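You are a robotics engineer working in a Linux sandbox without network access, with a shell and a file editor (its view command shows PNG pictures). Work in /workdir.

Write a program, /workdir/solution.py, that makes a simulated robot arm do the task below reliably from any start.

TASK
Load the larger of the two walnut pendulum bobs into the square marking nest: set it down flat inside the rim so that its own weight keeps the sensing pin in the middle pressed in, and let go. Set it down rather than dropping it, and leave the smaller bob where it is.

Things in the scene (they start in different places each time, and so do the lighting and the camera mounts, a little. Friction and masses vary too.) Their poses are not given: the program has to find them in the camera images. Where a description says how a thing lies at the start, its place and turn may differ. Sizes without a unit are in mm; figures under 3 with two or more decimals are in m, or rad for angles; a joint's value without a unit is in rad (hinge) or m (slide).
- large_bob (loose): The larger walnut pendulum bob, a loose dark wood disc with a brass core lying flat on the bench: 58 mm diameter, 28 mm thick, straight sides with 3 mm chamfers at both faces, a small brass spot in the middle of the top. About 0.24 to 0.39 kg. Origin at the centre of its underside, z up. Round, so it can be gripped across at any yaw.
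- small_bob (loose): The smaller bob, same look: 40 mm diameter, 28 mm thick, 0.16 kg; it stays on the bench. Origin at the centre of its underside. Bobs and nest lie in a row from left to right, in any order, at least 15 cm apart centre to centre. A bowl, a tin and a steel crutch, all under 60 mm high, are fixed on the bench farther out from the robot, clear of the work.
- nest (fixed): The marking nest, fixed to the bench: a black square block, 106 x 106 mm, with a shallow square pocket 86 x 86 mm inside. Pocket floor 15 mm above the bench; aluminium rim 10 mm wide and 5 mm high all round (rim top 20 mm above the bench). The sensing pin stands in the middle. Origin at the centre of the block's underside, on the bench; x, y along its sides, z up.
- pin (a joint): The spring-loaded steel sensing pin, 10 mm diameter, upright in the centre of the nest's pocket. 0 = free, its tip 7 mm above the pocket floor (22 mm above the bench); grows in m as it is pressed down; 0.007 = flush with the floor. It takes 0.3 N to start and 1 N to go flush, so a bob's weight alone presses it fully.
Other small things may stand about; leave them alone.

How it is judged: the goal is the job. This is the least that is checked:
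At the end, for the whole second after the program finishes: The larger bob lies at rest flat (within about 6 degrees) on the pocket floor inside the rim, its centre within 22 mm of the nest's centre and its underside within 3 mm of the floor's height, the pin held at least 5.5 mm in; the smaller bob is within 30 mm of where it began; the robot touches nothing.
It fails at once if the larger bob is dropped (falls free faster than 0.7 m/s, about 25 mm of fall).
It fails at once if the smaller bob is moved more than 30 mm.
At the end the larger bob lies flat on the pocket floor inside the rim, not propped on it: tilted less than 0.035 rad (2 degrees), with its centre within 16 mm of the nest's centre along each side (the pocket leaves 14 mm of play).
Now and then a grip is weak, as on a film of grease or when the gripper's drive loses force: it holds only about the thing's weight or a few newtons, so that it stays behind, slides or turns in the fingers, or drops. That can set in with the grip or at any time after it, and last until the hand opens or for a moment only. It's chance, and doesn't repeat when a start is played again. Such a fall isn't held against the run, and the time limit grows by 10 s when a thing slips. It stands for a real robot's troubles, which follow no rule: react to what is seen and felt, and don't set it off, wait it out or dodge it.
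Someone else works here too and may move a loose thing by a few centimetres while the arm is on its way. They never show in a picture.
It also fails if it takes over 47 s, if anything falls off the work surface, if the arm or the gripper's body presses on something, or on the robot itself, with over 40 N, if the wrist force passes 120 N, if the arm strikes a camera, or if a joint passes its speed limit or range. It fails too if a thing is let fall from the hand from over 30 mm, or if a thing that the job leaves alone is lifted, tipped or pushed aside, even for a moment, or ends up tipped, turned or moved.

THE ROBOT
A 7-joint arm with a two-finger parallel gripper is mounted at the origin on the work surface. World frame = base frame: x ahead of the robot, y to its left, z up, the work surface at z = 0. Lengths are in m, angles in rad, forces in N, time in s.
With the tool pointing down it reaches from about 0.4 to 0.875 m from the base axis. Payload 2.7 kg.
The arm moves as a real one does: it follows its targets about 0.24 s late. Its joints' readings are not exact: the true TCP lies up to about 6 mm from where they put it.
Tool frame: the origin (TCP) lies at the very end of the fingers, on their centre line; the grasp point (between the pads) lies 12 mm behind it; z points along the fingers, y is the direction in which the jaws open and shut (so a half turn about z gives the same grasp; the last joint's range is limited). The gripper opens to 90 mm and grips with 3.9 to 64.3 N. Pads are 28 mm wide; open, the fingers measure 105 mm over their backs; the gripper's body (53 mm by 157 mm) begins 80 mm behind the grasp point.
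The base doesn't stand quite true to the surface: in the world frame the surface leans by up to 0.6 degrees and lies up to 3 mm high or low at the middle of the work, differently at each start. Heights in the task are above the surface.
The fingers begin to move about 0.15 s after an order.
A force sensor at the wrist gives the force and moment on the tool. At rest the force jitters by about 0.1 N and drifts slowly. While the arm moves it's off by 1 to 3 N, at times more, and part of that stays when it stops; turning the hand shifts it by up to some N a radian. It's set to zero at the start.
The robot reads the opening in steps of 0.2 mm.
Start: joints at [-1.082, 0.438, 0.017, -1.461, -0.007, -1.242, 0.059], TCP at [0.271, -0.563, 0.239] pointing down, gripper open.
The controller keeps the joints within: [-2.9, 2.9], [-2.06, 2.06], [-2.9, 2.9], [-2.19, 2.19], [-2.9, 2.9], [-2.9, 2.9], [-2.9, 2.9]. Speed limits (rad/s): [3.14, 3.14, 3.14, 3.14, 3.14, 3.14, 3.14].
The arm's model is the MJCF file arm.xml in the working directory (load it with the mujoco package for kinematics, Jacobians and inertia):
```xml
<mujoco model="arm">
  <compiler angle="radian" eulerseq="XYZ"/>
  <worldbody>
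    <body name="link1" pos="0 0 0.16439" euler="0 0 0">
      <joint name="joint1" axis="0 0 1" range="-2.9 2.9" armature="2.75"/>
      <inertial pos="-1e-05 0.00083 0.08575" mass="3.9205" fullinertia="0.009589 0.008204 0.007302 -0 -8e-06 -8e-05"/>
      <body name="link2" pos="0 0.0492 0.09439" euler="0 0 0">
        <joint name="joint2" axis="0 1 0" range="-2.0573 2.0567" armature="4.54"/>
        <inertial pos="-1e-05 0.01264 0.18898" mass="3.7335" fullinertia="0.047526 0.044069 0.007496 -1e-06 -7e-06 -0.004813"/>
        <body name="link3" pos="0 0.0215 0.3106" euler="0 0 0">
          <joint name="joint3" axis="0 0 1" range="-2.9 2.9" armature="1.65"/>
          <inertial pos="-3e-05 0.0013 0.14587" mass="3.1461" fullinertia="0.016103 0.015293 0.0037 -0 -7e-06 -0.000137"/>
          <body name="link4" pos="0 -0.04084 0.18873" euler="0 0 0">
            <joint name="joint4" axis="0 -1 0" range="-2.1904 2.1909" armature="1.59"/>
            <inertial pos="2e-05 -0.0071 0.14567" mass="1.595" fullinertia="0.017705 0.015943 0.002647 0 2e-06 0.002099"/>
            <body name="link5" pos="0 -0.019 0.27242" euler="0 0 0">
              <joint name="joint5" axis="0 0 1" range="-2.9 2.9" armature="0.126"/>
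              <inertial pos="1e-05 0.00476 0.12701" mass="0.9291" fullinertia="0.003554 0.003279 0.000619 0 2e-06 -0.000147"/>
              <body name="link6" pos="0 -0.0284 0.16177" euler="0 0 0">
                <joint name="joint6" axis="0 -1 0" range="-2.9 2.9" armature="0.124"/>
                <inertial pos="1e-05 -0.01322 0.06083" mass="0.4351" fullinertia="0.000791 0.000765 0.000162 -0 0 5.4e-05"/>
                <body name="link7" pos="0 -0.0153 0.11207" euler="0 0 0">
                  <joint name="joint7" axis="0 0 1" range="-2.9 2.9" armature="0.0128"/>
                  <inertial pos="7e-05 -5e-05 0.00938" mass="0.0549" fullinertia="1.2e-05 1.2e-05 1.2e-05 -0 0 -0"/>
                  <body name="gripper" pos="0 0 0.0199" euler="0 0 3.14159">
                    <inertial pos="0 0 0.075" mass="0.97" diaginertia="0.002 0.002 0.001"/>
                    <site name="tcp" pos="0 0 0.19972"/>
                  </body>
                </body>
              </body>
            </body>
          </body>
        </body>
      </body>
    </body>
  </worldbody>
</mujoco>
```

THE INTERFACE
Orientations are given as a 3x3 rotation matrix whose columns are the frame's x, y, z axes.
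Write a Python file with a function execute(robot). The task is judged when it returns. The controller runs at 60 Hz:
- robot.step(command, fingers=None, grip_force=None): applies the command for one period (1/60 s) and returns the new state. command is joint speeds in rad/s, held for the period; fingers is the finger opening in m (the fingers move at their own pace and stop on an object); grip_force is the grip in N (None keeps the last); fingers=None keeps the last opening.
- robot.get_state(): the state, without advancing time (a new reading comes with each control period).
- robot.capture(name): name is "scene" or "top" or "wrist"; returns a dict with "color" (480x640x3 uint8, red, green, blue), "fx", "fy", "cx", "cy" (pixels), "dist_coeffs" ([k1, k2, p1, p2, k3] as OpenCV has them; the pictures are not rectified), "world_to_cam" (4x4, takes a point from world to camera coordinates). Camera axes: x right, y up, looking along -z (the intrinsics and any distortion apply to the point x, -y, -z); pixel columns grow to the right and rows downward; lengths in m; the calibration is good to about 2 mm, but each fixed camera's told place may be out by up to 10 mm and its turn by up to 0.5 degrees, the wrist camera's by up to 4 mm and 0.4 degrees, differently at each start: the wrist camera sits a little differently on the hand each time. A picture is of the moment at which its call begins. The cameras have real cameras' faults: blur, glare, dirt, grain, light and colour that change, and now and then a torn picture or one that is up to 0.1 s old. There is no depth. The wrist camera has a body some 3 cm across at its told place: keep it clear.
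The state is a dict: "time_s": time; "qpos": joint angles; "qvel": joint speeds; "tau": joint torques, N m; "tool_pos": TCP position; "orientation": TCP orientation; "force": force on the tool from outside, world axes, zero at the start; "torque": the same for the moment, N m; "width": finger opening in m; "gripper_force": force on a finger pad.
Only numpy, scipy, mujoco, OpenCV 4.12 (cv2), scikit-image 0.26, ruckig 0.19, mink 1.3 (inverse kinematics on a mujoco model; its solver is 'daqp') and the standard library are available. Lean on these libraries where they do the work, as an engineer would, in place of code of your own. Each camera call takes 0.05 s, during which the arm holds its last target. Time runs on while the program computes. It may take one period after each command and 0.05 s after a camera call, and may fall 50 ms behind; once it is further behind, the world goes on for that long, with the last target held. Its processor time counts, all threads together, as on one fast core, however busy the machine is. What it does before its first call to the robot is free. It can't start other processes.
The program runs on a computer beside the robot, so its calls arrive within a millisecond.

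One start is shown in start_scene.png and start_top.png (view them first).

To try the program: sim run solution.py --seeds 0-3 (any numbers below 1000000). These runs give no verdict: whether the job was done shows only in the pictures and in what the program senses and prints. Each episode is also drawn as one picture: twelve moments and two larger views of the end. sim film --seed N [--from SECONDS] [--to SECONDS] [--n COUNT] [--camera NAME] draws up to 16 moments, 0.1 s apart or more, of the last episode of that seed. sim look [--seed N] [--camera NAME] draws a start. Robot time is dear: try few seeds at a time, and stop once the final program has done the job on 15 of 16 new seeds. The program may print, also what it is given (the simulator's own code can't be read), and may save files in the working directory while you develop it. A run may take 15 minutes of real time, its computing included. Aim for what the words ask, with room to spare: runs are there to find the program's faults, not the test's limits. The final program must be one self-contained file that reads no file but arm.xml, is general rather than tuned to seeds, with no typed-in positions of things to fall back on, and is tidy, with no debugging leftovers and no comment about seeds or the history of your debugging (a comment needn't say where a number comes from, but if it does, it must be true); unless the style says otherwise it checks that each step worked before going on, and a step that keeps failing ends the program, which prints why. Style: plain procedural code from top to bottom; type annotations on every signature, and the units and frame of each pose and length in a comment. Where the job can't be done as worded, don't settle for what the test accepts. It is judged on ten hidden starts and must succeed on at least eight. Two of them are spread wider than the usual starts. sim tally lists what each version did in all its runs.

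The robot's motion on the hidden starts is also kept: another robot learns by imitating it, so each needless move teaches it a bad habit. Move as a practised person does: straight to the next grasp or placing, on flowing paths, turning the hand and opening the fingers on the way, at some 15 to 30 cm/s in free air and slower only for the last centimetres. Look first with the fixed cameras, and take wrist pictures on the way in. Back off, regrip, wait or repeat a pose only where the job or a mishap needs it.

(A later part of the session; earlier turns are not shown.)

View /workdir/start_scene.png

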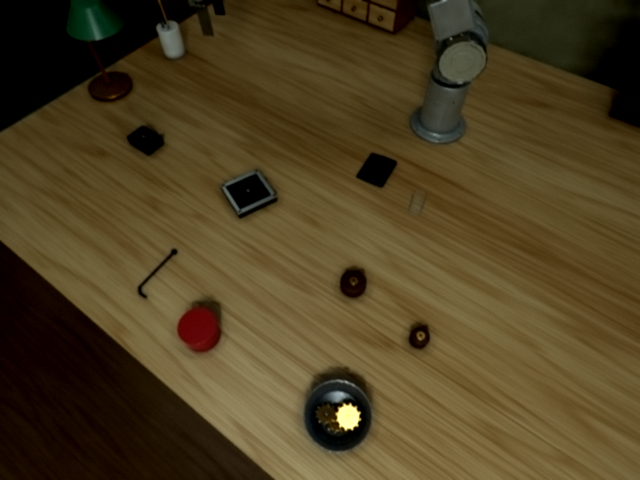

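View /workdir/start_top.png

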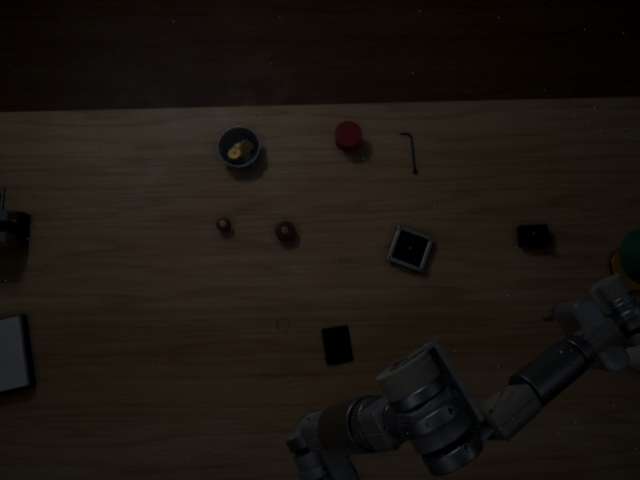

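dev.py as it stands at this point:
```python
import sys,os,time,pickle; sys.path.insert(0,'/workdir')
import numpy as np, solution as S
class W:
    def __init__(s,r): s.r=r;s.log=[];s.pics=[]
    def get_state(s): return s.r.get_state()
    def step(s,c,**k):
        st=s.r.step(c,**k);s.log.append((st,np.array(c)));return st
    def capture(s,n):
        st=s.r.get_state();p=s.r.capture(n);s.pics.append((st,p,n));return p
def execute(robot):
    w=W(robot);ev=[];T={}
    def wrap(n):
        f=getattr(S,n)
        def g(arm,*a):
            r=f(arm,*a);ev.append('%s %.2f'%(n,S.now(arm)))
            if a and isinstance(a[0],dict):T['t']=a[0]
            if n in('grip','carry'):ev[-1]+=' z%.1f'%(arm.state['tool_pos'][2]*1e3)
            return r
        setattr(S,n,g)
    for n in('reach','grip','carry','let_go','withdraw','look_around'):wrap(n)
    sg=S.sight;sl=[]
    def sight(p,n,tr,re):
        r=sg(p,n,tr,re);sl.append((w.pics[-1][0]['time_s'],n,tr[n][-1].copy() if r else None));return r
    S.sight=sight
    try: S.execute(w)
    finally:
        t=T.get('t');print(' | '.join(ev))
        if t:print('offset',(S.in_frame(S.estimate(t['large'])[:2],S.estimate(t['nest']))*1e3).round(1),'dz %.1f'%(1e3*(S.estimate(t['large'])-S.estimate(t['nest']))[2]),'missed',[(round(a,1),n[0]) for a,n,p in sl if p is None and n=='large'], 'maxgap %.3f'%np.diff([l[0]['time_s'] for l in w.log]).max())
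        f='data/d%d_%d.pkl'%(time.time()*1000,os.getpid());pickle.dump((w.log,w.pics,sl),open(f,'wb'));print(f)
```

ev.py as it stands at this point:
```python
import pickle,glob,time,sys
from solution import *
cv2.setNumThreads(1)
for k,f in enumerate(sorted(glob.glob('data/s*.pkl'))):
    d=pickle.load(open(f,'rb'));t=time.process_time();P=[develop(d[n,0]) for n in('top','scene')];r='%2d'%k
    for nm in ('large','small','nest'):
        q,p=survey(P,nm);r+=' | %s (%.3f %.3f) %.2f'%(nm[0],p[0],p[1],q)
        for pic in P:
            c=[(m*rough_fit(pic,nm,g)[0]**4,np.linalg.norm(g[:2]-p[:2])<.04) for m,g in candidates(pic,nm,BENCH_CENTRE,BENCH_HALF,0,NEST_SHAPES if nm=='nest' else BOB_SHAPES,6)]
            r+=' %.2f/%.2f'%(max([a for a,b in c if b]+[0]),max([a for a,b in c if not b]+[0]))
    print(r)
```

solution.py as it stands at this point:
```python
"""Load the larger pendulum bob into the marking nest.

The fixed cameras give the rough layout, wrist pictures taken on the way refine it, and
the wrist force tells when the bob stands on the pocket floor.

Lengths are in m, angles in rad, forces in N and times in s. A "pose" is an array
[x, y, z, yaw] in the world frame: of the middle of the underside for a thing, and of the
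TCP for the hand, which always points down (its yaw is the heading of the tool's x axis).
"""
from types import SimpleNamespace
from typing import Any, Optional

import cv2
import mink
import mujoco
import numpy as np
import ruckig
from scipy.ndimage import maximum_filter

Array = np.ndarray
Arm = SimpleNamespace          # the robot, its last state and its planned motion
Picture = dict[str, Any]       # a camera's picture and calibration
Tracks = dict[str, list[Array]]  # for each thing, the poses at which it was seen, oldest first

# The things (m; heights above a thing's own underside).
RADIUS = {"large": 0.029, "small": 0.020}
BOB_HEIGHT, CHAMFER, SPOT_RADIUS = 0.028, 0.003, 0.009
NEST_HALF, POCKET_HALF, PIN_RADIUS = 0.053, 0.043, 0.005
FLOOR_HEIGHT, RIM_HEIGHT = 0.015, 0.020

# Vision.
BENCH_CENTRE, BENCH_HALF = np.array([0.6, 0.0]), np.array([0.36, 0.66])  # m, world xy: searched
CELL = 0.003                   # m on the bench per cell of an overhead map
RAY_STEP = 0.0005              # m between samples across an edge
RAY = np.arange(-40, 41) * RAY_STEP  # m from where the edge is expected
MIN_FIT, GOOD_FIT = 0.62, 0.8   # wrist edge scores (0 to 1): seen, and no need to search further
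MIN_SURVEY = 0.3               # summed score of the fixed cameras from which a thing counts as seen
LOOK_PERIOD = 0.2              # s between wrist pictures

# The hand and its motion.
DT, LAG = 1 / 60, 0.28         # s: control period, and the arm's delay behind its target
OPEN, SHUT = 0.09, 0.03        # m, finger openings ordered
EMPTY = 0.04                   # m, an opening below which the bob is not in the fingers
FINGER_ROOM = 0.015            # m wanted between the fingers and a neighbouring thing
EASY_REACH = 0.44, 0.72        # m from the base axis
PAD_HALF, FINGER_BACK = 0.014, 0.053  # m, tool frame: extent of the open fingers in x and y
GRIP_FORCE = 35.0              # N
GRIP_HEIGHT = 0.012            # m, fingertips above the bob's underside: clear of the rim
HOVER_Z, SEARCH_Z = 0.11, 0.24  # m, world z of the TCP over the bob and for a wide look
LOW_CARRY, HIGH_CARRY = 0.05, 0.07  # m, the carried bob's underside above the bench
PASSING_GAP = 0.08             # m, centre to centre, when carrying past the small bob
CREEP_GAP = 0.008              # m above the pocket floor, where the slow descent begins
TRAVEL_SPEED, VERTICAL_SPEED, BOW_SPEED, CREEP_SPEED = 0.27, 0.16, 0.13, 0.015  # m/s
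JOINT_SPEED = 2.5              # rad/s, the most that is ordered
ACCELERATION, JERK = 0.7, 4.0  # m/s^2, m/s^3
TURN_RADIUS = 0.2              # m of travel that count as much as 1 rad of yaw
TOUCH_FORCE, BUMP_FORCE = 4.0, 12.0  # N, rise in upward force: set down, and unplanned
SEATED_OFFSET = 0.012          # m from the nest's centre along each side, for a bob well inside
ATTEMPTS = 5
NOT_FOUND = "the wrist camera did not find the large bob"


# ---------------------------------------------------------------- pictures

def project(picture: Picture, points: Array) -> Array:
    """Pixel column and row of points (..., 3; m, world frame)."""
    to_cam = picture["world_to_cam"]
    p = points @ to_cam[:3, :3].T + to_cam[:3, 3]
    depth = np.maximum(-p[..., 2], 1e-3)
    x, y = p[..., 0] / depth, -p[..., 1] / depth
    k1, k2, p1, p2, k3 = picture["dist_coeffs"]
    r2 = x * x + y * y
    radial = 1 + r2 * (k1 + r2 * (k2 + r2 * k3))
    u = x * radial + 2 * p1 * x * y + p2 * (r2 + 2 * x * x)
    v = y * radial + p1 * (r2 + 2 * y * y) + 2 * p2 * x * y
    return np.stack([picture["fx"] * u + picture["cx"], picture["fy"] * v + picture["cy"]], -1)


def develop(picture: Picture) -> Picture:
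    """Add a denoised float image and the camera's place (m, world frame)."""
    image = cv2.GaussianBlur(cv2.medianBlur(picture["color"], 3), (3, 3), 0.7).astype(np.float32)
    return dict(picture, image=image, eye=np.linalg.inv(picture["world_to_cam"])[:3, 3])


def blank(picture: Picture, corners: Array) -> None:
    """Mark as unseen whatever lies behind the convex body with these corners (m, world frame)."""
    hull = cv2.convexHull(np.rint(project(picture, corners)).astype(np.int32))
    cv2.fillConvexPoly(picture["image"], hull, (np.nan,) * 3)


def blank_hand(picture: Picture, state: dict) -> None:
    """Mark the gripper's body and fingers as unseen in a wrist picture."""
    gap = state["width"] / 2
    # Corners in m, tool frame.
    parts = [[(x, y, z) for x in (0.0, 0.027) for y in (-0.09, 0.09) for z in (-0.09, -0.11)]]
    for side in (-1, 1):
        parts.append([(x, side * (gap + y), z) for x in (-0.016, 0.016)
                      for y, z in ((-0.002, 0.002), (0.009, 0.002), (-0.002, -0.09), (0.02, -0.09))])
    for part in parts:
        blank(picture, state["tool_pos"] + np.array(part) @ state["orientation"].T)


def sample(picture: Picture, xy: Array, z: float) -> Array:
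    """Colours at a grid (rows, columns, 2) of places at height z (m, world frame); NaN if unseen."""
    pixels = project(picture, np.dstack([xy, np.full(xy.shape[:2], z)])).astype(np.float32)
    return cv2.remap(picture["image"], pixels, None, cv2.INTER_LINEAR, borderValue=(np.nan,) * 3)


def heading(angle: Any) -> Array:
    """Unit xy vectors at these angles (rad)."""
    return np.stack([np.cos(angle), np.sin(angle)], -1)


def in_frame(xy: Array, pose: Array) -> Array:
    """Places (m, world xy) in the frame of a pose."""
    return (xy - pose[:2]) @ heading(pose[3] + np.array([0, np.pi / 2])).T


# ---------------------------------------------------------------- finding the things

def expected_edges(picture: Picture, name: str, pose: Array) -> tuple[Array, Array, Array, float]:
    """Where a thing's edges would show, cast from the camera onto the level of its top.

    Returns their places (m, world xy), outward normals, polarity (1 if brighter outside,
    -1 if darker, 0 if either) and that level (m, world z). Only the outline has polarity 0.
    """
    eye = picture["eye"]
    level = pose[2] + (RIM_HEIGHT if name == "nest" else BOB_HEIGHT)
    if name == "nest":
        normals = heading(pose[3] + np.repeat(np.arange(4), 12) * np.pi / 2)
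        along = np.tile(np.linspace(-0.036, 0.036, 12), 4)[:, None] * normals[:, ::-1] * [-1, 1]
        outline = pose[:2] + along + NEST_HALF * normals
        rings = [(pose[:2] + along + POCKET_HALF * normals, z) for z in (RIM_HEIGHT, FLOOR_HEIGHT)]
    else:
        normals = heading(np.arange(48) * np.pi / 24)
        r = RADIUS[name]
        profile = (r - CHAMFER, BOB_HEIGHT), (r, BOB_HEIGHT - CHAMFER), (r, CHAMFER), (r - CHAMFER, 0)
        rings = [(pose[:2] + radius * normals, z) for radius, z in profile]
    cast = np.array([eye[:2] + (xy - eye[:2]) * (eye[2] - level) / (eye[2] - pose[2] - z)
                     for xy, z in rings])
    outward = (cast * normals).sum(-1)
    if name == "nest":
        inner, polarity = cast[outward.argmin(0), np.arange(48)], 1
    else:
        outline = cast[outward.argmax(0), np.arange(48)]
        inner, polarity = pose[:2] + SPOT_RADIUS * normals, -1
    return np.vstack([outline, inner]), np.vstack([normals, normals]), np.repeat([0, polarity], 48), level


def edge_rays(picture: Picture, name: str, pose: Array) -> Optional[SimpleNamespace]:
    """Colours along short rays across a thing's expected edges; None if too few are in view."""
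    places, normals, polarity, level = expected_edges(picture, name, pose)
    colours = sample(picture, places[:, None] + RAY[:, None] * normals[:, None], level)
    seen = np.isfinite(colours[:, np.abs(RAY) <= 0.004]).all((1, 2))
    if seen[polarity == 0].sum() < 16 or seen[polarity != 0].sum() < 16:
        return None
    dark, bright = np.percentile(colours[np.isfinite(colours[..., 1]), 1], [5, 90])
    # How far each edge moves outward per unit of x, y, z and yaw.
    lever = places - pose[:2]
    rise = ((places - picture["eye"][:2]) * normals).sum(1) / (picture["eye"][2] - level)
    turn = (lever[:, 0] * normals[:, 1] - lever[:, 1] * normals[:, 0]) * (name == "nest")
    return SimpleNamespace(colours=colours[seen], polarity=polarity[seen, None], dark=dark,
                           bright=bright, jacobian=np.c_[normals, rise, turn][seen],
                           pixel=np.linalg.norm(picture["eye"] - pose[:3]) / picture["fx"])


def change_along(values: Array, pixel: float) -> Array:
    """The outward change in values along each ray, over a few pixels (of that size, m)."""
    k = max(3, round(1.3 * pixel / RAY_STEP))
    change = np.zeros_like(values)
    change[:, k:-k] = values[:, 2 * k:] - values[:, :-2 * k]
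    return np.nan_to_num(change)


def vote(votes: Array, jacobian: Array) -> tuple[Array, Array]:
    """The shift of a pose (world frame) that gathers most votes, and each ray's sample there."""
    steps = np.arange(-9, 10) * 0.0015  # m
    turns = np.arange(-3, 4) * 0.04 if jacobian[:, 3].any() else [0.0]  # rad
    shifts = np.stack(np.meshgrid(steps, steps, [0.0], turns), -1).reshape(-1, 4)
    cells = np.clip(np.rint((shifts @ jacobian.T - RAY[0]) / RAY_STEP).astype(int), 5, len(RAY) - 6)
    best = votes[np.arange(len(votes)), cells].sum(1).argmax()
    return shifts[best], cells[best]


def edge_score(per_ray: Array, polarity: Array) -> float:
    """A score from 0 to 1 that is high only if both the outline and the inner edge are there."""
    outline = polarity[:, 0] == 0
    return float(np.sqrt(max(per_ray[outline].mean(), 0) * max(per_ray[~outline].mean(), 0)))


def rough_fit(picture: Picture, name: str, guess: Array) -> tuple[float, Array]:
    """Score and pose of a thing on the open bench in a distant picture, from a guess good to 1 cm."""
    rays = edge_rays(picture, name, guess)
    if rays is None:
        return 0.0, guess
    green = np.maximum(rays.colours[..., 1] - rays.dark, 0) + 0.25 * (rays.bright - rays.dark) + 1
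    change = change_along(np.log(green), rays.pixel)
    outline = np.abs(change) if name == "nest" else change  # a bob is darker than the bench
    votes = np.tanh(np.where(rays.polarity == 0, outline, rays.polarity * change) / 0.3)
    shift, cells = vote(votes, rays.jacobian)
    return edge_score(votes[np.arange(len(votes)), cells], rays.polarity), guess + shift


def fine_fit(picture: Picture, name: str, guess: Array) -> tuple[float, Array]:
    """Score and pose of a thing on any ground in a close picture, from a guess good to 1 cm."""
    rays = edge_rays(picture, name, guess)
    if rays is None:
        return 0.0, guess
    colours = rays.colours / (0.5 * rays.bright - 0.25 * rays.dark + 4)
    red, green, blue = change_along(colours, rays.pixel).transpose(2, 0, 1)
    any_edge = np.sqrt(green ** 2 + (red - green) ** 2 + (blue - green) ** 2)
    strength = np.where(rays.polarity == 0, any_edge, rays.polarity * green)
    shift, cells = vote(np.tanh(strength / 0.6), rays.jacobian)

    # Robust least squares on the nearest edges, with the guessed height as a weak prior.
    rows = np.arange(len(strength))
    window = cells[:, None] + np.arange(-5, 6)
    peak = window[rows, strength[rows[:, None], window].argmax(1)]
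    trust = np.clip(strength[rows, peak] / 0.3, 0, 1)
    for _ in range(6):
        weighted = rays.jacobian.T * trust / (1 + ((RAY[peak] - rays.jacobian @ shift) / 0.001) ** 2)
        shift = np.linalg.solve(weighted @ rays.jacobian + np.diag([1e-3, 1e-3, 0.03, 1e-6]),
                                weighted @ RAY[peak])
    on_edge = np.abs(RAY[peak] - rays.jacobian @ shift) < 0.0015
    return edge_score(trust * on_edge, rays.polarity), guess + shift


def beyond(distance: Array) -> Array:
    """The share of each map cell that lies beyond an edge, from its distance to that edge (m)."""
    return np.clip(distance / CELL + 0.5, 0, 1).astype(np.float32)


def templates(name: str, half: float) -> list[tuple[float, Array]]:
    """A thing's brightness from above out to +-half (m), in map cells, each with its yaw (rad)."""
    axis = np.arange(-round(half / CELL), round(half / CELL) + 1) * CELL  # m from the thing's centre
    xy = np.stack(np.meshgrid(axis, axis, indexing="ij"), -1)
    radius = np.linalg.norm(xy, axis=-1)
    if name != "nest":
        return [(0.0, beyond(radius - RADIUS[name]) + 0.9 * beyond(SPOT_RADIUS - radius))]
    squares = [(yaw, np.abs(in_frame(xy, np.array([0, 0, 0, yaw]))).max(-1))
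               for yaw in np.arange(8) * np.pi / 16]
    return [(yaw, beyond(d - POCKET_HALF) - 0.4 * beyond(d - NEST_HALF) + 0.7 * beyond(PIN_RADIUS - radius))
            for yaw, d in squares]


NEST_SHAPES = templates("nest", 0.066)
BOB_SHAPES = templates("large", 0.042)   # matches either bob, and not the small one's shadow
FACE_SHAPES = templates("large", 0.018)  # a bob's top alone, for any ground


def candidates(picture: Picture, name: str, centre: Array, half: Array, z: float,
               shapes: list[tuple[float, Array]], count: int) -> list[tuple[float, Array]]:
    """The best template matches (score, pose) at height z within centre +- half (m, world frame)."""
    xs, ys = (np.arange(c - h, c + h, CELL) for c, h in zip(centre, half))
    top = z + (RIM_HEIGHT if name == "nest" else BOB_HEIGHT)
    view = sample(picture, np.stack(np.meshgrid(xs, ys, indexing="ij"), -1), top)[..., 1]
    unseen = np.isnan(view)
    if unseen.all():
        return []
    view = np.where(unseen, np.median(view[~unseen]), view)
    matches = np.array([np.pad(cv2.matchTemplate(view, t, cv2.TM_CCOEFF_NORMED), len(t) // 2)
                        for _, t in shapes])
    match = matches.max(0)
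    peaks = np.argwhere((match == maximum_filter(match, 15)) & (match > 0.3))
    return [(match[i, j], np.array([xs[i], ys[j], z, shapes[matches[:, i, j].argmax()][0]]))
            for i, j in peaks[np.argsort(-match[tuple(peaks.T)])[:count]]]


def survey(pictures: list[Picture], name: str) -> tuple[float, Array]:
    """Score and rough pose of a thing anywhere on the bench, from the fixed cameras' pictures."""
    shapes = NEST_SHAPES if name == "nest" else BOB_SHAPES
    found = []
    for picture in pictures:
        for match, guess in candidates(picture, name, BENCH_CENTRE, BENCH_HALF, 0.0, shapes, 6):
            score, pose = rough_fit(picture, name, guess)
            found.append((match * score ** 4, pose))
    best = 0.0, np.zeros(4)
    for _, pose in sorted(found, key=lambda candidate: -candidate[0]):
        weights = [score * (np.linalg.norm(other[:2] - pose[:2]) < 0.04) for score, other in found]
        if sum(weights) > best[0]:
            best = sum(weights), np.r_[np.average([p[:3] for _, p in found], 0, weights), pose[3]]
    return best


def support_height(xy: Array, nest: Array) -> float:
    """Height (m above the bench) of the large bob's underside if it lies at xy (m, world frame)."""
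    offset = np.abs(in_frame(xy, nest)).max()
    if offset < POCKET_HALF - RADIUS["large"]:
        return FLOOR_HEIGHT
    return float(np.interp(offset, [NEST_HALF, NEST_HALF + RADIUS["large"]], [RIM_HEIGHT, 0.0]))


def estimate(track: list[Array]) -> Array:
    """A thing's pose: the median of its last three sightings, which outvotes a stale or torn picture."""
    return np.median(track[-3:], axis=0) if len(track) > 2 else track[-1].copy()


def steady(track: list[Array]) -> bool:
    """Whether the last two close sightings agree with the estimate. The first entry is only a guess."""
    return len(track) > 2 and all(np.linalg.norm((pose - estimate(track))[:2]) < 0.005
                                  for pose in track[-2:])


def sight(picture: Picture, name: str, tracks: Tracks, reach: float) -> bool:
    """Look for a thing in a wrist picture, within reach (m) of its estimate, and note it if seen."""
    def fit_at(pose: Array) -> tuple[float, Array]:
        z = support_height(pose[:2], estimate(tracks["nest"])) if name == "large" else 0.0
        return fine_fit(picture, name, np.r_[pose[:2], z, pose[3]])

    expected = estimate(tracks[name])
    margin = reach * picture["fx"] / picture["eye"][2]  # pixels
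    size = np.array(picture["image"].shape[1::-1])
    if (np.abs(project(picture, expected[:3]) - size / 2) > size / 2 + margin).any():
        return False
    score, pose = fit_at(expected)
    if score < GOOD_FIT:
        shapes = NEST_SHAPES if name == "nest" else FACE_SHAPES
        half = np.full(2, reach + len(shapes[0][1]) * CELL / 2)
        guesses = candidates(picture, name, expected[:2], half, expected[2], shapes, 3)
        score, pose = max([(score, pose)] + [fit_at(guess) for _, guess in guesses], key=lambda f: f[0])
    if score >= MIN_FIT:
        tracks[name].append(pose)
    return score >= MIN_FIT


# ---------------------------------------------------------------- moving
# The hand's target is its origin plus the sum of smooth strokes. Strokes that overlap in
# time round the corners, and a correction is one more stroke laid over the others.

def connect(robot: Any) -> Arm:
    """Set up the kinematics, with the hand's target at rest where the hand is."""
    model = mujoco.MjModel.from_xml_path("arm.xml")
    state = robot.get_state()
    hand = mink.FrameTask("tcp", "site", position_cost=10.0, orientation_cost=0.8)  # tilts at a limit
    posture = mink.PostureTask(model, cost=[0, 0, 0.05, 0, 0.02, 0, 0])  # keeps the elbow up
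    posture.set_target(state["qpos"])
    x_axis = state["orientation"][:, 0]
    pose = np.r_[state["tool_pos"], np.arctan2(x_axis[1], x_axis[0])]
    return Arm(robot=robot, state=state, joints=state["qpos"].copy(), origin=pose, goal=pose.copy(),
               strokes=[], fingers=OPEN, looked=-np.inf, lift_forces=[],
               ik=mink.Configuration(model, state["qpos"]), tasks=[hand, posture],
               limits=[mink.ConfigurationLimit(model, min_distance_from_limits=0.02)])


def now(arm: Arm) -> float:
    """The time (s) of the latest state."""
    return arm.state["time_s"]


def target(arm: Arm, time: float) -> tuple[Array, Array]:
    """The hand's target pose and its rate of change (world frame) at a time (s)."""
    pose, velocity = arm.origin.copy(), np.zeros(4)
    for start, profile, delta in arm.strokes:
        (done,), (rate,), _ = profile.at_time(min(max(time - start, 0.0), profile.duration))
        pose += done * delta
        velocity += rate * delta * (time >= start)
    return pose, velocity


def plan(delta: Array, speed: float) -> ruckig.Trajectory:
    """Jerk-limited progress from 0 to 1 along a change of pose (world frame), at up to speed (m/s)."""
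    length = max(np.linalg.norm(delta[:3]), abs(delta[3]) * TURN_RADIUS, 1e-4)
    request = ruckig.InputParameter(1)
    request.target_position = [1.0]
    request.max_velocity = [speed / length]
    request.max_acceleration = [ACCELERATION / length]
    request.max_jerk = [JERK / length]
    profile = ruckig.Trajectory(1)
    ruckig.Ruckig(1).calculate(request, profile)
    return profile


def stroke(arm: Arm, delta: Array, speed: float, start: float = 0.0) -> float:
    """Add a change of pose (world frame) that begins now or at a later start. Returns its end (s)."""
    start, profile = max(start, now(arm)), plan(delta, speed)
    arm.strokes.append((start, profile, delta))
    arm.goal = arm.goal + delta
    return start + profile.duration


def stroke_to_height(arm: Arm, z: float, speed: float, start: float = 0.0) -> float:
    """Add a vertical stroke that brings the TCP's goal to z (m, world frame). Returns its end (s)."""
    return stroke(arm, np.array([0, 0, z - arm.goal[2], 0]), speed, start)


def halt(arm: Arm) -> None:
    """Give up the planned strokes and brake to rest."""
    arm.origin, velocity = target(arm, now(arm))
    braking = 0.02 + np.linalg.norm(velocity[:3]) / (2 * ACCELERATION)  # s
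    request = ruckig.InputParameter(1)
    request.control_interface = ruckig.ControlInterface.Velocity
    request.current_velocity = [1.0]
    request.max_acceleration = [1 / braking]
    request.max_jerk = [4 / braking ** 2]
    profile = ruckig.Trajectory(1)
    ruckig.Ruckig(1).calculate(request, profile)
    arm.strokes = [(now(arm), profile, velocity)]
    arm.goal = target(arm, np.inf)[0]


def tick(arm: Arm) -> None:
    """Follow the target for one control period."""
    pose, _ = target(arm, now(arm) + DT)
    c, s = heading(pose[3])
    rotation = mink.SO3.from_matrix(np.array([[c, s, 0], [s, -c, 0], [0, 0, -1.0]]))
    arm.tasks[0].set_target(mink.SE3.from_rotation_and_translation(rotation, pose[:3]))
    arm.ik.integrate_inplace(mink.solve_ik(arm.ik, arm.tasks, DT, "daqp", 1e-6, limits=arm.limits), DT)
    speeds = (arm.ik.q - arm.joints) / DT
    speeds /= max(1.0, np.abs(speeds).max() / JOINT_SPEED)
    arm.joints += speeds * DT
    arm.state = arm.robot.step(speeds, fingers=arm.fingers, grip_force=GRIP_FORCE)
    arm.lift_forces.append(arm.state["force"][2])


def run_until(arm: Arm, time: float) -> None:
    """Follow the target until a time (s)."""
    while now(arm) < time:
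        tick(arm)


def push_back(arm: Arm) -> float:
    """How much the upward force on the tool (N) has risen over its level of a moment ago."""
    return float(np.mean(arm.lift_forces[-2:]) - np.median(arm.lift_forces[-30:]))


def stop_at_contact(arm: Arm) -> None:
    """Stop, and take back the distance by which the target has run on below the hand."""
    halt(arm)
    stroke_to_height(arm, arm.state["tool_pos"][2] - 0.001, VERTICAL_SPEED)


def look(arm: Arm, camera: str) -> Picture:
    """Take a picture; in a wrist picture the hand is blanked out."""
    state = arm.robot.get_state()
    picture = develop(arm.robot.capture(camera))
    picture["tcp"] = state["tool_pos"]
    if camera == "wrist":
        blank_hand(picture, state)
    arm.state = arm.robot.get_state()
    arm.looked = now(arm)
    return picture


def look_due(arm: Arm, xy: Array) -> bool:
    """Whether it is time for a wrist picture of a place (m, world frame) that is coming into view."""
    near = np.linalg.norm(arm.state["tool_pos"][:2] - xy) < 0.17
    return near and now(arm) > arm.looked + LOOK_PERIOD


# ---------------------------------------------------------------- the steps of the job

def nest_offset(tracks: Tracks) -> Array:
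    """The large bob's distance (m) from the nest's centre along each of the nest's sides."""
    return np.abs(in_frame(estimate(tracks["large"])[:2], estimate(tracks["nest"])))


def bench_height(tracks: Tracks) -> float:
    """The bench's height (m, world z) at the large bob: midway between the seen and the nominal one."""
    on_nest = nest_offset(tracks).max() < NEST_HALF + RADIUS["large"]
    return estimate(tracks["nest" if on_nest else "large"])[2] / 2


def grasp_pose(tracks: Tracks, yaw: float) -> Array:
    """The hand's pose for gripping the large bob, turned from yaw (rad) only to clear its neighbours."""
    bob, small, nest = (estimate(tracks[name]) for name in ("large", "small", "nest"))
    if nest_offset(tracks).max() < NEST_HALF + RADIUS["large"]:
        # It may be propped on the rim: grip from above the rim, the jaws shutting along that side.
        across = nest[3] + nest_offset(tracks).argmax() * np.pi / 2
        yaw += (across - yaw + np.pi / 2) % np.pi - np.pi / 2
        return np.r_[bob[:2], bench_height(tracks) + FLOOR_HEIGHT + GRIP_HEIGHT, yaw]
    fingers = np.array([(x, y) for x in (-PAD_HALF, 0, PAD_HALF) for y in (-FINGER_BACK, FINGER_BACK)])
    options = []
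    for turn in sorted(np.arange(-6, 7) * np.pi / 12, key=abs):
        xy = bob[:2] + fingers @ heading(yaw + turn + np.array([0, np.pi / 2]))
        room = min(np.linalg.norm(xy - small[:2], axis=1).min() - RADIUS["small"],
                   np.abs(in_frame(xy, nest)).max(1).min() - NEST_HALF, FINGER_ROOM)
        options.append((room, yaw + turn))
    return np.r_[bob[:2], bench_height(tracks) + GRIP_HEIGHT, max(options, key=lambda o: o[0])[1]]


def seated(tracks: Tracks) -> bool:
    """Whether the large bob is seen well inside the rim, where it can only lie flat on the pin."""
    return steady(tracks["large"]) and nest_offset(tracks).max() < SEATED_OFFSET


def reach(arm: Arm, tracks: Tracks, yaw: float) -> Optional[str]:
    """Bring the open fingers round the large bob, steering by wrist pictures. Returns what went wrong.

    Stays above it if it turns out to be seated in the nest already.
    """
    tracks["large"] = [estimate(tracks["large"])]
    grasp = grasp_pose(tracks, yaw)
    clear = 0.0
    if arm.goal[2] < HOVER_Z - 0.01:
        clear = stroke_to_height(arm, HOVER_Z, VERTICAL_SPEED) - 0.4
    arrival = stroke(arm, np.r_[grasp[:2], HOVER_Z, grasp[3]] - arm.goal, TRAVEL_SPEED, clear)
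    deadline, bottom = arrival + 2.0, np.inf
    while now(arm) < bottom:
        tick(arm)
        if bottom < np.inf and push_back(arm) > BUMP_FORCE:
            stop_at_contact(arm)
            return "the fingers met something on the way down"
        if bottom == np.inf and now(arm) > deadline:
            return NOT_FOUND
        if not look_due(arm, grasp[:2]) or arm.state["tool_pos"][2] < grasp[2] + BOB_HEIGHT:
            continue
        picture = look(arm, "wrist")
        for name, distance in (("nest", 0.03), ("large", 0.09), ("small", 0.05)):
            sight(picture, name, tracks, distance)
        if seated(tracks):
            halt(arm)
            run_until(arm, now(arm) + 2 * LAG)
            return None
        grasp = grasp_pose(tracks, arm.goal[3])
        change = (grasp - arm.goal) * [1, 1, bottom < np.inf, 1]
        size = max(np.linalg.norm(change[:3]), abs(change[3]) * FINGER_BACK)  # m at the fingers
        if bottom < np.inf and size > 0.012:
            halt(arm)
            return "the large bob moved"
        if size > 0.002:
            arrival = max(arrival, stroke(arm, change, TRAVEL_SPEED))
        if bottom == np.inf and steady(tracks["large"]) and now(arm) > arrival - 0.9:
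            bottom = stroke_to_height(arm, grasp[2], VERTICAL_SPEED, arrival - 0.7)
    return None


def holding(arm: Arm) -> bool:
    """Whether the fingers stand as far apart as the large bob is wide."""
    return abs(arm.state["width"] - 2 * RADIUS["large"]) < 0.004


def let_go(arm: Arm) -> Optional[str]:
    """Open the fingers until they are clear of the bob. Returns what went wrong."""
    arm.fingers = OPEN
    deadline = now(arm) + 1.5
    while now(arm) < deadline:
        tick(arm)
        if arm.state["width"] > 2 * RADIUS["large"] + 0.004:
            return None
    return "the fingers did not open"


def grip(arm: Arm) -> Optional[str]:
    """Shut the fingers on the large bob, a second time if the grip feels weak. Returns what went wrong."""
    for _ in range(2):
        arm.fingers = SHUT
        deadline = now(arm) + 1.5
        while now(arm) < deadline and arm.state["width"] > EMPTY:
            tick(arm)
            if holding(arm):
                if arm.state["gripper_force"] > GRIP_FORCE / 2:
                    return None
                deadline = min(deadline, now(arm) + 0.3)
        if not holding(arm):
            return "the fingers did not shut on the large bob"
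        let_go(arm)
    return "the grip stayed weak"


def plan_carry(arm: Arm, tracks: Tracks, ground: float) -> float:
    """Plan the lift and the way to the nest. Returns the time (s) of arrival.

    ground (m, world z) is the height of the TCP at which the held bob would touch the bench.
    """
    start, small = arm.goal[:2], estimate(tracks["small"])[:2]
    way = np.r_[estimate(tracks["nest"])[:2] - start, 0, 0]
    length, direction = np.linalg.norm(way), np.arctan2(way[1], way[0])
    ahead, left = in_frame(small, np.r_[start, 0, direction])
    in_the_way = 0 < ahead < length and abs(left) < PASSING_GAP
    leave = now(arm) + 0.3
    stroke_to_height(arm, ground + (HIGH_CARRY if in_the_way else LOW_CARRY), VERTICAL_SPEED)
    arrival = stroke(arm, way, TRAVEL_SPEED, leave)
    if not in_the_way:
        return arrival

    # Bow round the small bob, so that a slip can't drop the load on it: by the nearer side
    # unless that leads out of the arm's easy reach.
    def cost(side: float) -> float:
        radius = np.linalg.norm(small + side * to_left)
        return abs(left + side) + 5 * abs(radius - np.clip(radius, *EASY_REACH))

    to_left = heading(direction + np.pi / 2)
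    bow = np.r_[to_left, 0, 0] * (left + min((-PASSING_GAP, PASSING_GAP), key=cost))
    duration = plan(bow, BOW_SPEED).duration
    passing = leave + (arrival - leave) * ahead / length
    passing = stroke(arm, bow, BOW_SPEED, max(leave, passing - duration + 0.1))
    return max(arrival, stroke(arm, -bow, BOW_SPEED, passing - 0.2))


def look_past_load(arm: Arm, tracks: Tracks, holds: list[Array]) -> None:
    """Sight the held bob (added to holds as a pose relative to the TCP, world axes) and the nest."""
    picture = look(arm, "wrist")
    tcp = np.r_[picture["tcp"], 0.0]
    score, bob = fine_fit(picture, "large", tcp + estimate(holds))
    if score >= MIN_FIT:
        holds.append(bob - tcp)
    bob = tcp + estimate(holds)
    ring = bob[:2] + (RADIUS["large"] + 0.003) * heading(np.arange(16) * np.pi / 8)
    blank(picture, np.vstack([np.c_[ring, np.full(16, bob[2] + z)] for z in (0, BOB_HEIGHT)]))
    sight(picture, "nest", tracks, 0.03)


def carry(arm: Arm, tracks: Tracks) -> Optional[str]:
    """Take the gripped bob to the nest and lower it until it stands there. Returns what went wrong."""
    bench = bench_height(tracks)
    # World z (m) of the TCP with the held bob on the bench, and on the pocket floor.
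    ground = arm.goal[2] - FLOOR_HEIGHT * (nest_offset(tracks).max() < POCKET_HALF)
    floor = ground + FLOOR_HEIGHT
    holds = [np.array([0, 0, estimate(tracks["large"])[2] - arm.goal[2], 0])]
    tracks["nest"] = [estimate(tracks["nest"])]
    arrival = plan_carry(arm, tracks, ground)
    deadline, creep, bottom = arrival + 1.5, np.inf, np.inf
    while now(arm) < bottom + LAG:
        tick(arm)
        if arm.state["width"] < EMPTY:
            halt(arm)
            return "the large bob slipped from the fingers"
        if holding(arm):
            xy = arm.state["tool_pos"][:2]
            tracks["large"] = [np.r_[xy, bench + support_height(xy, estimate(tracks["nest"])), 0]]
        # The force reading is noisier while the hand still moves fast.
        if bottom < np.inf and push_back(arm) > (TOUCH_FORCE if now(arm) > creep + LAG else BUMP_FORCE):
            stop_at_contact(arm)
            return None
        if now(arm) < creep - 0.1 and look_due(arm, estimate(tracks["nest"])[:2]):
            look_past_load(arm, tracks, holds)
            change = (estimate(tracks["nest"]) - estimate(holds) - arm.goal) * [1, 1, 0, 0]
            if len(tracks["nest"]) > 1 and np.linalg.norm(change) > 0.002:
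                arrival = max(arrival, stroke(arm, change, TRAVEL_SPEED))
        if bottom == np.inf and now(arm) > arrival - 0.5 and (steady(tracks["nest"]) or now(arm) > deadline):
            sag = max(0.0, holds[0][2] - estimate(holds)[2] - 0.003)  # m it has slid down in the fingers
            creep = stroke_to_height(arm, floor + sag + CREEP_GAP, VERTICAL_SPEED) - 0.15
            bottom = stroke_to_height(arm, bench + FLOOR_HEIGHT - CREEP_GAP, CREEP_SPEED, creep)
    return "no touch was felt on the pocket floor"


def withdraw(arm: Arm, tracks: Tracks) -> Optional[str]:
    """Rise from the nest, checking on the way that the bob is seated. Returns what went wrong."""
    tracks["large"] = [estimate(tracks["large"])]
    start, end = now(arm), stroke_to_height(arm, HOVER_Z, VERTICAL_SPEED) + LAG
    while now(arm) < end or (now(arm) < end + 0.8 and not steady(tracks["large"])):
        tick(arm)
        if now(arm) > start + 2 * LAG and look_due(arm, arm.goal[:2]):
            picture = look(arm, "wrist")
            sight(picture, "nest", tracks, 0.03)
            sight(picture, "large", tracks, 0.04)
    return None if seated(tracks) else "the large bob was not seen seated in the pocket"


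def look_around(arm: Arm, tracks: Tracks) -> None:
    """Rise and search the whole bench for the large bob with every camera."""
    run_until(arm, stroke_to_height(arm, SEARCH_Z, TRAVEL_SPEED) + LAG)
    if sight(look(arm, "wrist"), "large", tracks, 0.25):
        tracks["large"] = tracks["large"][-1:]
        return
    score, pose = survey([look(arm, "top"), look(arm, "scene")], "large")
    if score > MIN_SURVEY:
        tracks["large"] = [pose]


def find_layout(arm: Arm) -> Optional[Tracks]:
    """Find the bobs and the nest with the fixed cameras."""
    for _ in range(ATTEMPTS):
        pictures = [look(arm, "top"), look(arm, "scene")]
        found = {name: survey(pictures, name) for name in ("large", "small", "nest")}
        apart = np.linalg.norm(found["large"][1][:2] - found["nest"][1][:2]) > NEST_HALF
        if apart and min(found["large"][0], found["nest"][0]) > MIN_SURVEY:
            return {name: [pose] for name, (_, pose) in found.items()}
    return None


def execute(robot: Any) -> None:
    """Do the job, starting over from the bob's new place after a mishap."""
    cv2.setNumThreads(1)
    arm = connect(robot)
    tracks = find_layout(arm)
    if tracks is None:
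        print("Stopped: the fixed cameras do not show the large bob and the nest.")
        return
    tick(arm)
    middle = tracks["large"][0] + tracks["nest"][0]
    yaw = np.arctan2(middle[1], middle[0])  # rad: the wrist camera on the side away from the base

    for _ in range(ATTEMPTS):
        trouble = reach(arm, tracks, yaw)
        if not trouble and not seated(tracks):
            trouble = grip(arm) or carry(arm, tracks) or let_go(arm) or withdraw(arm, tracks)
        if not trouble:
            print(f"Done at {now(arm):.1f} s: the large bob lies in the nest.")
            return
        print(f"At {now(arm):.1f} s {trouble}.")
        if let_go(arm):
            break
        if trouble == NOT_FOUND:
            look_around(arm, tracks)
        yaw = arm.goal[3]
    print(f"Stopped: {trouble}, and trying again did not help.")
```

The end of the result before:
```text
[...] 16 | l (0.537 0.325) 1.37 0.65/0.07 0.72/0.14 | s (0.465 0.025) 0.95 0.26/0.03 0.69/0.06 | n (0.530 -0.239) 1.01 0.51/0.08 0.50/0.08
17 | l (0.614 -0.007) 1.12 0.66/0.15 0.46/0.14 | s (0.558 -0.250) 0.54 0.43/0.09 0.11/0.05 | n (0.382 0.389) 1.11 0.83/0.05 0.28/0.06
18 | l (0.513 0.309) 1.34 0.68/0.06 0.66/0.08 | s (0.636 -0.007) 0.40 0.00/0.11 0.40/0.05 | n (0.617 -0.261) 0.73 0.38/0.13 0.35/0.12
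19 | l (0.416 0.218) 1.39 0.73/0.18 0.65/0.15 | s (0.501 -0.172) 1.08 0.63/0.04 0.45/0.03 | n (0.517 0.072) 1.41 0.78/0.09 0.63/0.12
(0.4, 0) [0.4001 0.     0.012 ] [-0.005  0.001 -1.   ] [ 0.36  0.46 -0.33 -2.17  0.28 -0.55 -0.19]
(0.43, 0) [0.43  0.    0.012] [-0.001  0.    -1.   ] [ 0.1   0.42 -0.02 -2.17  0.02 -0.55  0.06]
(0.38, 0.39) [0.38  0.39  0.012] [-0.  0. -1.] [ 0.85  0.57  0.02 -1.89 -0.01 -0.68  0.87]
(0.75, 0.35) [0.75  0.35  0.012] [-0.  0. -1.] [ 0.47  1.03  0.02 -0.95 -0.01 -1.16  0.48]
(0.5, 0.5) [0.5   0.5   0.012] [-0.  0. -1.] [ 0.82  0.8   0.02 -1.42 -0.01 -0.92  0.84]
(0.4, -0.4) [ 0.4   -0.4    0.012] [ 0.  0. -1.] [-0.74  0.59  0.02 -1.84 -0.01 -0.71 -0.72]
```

```bash
cd /workdir; python - <<'E'
s=open('solution.py').read()
s=s.replace("score, pose = rough_fit(picture, name, guess)\n","score, pose = rough_fit(picture, name, rough_fit(picture, name, guess)[1])\n")
open('solution.py','w').write(s)
E
sed -i 's/rough_fit(pic,nm,g)\[0\]/rough_fit(pic,nm,rough_fit(pic,nm,g)[1])[0]/' ev.py; python ev.py
```

```text
 0 | l (0.561 -0.048) 1.48 0.75/0.12 0.72/0.17 | s (0.564 -0.288) 1.38 0.66/0.14 0.73/0.04 | n (0.551 0.248) 1.54 0.70/0.06 0.85/0.08
 1 | l (0.551 0.121) 1.47 0.79/0.13 0.67/0.19 | s (0.563 -0.216) 1.00 0.60/0.13 0.40/0.07 | n (0.534 -0.057) 0.54 0.21/0.06 0.32/0.10
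 2 | l (0.550 0.110) 1.35 0.70/0.12 0.64/0.11 | s (0.456 -0.251) 1.10 0.58/0.25 0.52/0.01 | n (0.583 -0.079) 0.81 0.36/0.09 0.45/0.14
 3 | l (0.491 0.121) 1.48 0.75/0.17 0.74/0.14 | s (0.496 0.273) 1.42 0.67/0.17 0.75/0.11 | n (0.591 -0.226) 0.70 0.28/0.06 0.42/0.15
 4 | l (0.573 -0.291) 1.07 0.63/0.08 0.44/0.11 | s (0.448 -0.028) 1.37 0.62/0.28 0.75/0.15 | n (0.542 0.254) 1.08 0.56/0.12 0.52/0.08
 5 | l (0.583 0.092) 1.22 0.55/0.11 0.67/0.17 | s (0.569 0.291) 1.28 0.54/0.30 0.73/0.05 | n (0.547 -0.147) 1.01 0.59/0.06 0.43/0.10
 6 | l (0.506 -0.288) 1.29 0.72/0.15 0.57/0.08 | s (0.602 0.043) 1.17 0.49/0.07 0.68/0.09 | n (0.559 0.220) 1.29 0.65/0.04 0.64/0.05
 7 | l (0.506 -0.023) 1.01 0.69/0.12 0.32/0.22 | s (0.530 -0.225) 1.33 0.58/0.07 0.75/0.12 | n (0.510 0.295) 1.45 0.66/0.05 0.79/0.19
 8 | l (0.573 0.116) 1.40 0.66/0.09 0.74/0.20 | s (0.579 -0.256) 1.10 0.59/0.05 0.51/0.07 | n (0.497 0.316) 0.98 0.43/0.04 0.55/0.10
 9 | l (0.418 0.156) 1.45 0.75/0.12 0.70/0.09 | s (0.625 -0.030) 1.34 0.59/0.06 0.75/0.00 | n (0.422 -0.236) 1.05 0.53/0.11 0.52/0.05
10 | l (0.595 0.206) 1.47 0.73/0.07 0.74/0.08 | s (0.491 0.017) 1.20 0.59/0.13 0.61/0.10 | n (0.569 -0.269) 0.71 0.34/0.06 0.38/0.14
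11 | l (0.485 -0.115) 1.32 0.62/0.16 0.69/0.15 | s (0.582 -0.294) 1.38 0.65/0.08 0.73/0.11 | n (0.471 0.272) 1.21 0.61/0.07 0.60/0.14
12 | l (0.558 0.045) 1.17 0.59/0.06 0.58/0.08 | s (0.500 -0.214) 0.34 0.00/0.06 0.34/0.03 | n (0.521 0.352) 1.59 0.84/0.13 0.76/0.05
13 | l (0.488 0.103) 1.44 0.75/0.19 0.69/0.14 | s (0.588 -0.244) 1.16 0.59/0.11 0.56/0.04 | n (0.621 0.195) 1.24 0.57/0.08 0.67/0.10
14 | l (0.634 0.327) 1.46 0.72/0.14 0.74/0.16 | s (0.614 -0.280) 1.02 0.47/0.06 0.54/0.06 | n (0.624 0.115) 0.87 0.54/0.11 0.33/0.10
15 | l (0.475 0.343) 1.54 0.80/0.20 0.74/0.22 | s (0.583 -0.061) 1.42 0.66/0.11 0.76/0.07 | n (0.512 -0.246) 1.14 0.75/0.08 0.39/0.05
16 | l (0.537 0.325) 1.38 0.65/0.15 0.73/0.14 | s (0.462 0.026) 1.29 0.57/0.09 0.72/0.13 | n (0.530 -0.239) 1.01 0.51/0.14 0.50/0.08
17 | l (0.615 -0.005) 1.32 0.68/0.16 0.64/0.14 | s (0.563 -0.241) 1.16 0.54/0.11 0.62/0.05 | n (0.382 0.389) 1.11 0.83/0.04 0.28/0.06
18 | l (0.513 0.309) 1.36 0.68/0.06 0.68/0.17 | s (0.636 -0.009) 0.67 0.00/0.13 0.67/0.05 | n (0.617 -0.261) 0.74 0.39/0.14 0.35/0.11
19 | l (0.416 0.218) 1.44 0.73/0.18 0.71/0.22 | s (0.499 -0.172) 1.26 0.63/0.05 0.63/0.02 | n (0.516 0.072) 1.43 0.78/0.12 0.65/0.13
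```

```bash
cd /workdir; python - <<'E'
s=open('solution.py').read()
a=s.index('    green = np.maximum(rays.colours[..., 1]');b=s.index('    shift, cells = vote(votes')
s=s[:a]+'''    colours = np.maximum(rays.colours - rays.dark, 0) + 0.25 * (rays.bright - rays.dark) + 1
    change = change_along(np.log(colours), rays.pixel)
    green = change[..., 1]
    outline = np.abs(change).max(-1) if name == "nest" else green  # a bob is darker than the bench
    votes = np.tanh(np.where(rays.polarity == 0, outline, rays.polarity * green) / 0.3)
'''+s[b:]
open('solution.py','w').write(s)
E
python ev.py | cut -d'|' -f1,4; sim run dev.py --seeds 9-18 | grep -v drawn
```

```text
 0 | n (0.551 0.248) 1.66 0.78/0.07 0.88/0.09
 1 | n (0.532 -0.055) 0.96 0.51/0.09 0.44/0.10
 2 | n (0.583 -0.080) 1.24 0.63/0.11 0.60/0.15
 3 | n (0.591 -0.227) 1.19 0.56/0.08 0.62/0.17
 4 | n (0.542 0.254) 1.39 0.71/0.12 0.68/0.08
 5 | n (0.548 -0.147) 1.31 0.74/0.07 0.57/0.11
 6 | n (0.559 0.220) 1.55 0.78/0.05 0.77/0.05
 7 | n (0.511 0.295) 1.65 0.80/0.06 0.85/0.23
 8 | n (0.498 0.315) 1.32 0.67/0.05 0.65/0.12
 9 | n (0.422 -0.236) 1.38 0.72/0.11 0.66/0.05
10 | n (0.569 -0.269) 1.12 0.54/0.08 0.57/0.15
11 | n (0.471 0.272) 1.54 0.77/0.09 0.77/0.18
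12 | n (0.521 0.352) 1.69 0.87/0.14 0.82/0.05
13 | n (0.623 0.195) 1.53 0.77/0.10 0.76/0.10
14 | n (0.624 0.115) 1.26 0.70/0.12 0.56/0.13
15 | n (0.512 -0.246) 1.31 0.82/0.09 0.49/0.05
16 | n (0.530 -0.239) 1.38 0.72/0.16 0.66/0.09
17 | n (0.384 0.391) 1.40 0.89/0.05 0.51/0.07
18 | n (0.617 -0.261) 1.13 0.69/0.16 0.44/0.12
19 | n (0.516 0.071) 1.59 0.83/0.15 0.77/0.15
seed 9: ran (10.14 s, 0.19 s of it while the program computed)
  peaks (forces smoothed over 0.04 s; joint_speed as a share of its limit): {'wrist_N': 13.84, 'joint_speed': 0.18}; upsets: ['large_bob was moved 22 mm at 3.1 s']
  printed:
    Done at 8.8 s: the large bob lies in the nest.
    reach 4.61 | grip 5.08 z11.8 | carry 7.42 z31.7 | let_go 7.66 | withdraw 8.84
    offset [ 3.3 -3.3] dz 10.5 missed [] maxgap 0.067
    data/d1799215108661_16504.pkl
seed 10: ran (9.83 s, 0.22 s of it while the program computed)
  peaks (forces smoothed over 0.04 s; joint_speed as a share of its limit): {'wrist_N': 19.84, 'joint_speed': 0.18}
  printed:
    Done at 8.5 s: the large bob lies in the nest.
    reach 3.47 | grip 3.93 z9.5 | carry 7.08 z26.0 | let_go 7.32 | withdraw 8.53
    offset [ 3.7 -7.3] dz 13.0 missed [] maxgap 0.067
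    data/d1799215106341_16505.pkl
seed 11: ran (11.47 s, 0.2 s of it while the program computed)
  peaks (forces smoothed over 0.04 s; joint_speed as a share of its limit): {'wrist_N': 11.93, 'joint_speed': 0.18}
  printed:
    Done at 10.2 s: the large bob lies in the nest.
    reach 4.72 | grip 5.18 z7.5 | carry 8.70 z24.0 | let_go 8.93 | withdraw 10.17
    offset [ 3.5 -1.8] dz 13.3 missed [] maxgap 0.067
    data/d1799215106749_16506.pkl
seed 12: ran (10.37 s, 0.21 s of it while the program computed)
  peaks (forces smoothed over 0.04 s; joint_speed as a share of its limit): {'wrist_N': 13.21, 'joint_speed': 0.17}
  printed:
    Done at 9.1 s: the large bob lies in the nest.
    reach 4.09 | grip 4.56 z11.8 | carry 7.61 z24.9 | let_go 7.84 | withdraw 9.07
    offset [ 2.2 -4.3] dz 14.3 missed [] maxgap 0.067
    data/d1799215105996_16507.pkl
seed 13: ran (13.09 s, 0.19 s of it while the program computed)
  peaks (forces smoothed over 0.04 s; joint_speed as a share of its limit): {'wrist_N': 7.28, 'joint_speed': 0.2}; upsets: ['large_bob was moved 32 mm at 2.6 s']
  printed:
    At 5.2 s the large bob slipped from the fingers.
    Done at 11.8 s: the large bob lies in the nest.
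    reach 4.17 | grip 4.64 z12.0 | carry 5.22 z32.1 | let_go 5.69 | reach 7.06 | grip 7.53 z12.5 | carry 10.34 z26.3 | let_go 10.57 | withdraw 11.79
    offset [ 0.6 -1.4] dz 10.7 missed [] maxgap 0.067
    data/d1799215120976_18709.pkl
seed 14: ran (11.12 s, 0.2 s of it while the program computed)
  peaks (forces smoothed over 0.04 s; joint_speed as a share of its limit): {'wrist_N': 12.44, 'joint_speed': 0.18}
  printed:
    Done at 9.8 s: the large bob lies in the nest.
    reach 5.17 | grip 5.63 z9.5 | carry 8.35 z25.5 | let_go 8.58 | withdraw 9.82
    offset [0.9 0.6] dz 15.8 missed [] maxgap 0.067
    data/d1799215117078_18751.pkl
seed 15: ran (12.46 s, 0.19 s of it while the program computed)
  peaks (forces smoothed over 0.04 s; joint_speed as a share of its limit): {'wrist_N': 16.51, 'joint_speed': 0.22}
  printed:
    Done at 11.2 s: the large bob lies in the nest.
    reach 5.03 | grip 5.49 z12.1 | carry 9.69 z25.4 | let_go 9.93 | withdraw 11.16
    offset [ 1.6 -0.5] dz 7.5 missed [] maxgap 0.067
    data/d1799215117979_18754.pkl
seed 16: ran (11.08 s, 0.22 s of it while the program computed)
  peaks (forces smoothed over 0.04 s; joint_speed as a share of its limit): {'wrist_N': 18.9, 'joint_speed': 0.16}; upsets: ['large_bob was moved 20 mm at 2.5 s']
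  printed:
    Done at 9.8 s: the large bob lies in the nest.
    reach 4.03 | grip 4.50 z14.0 | carry 8.33 z28.0 | let_go 8.57 | withdraw 9.78
    offset [ 0.2 -1.1] dz 8.9 missed [] maxgap 0.067
    data/d1799215119232_19077.pkl
seed 17: ran (12.5 s, 0.2 s of it while the program computed)
  peaks (forces smoothed over 0.04 s; joint_speed as a share of its limit): {'wrist_N': 16.97, 'joint_speed': 0.2}
  printed:
    Done at 11.2 s: the large bob lies in the nest.
    reach 5.02 | grip 5.48 z13.6 | carry 9.73 z24.2 | let_go 9.97 | withdraw 11.20
    offset [-0.8 -0.7] dz 14.9 missed [] maxgap 0.067
    data/d1799215127155_21218.pkl
seed 18: ran (12.52 s, 0.2 s of it while the program computed)
  peaks (forces smoothed over 0.04 s; joint_speed as a share of its limit): {'wrist_N': 12.77, 'joint_speed': 0.21}; upsets: ['large_bob was moved 35 mm at 3.6 s']
  printed:
    Done at 11.2 s: the large bob lies in the nest.
    reach 5.20 | grip 5.67 z12.9 | carry 9.77 z27.4 | let_go 10.00 | withdraw 11.22
    offset [-1.2 -0.5] dz 13.8 missed [(3.6, 'l')] maxgap 0.067
    data/d1799215127858_21441.pkl
10 run
```

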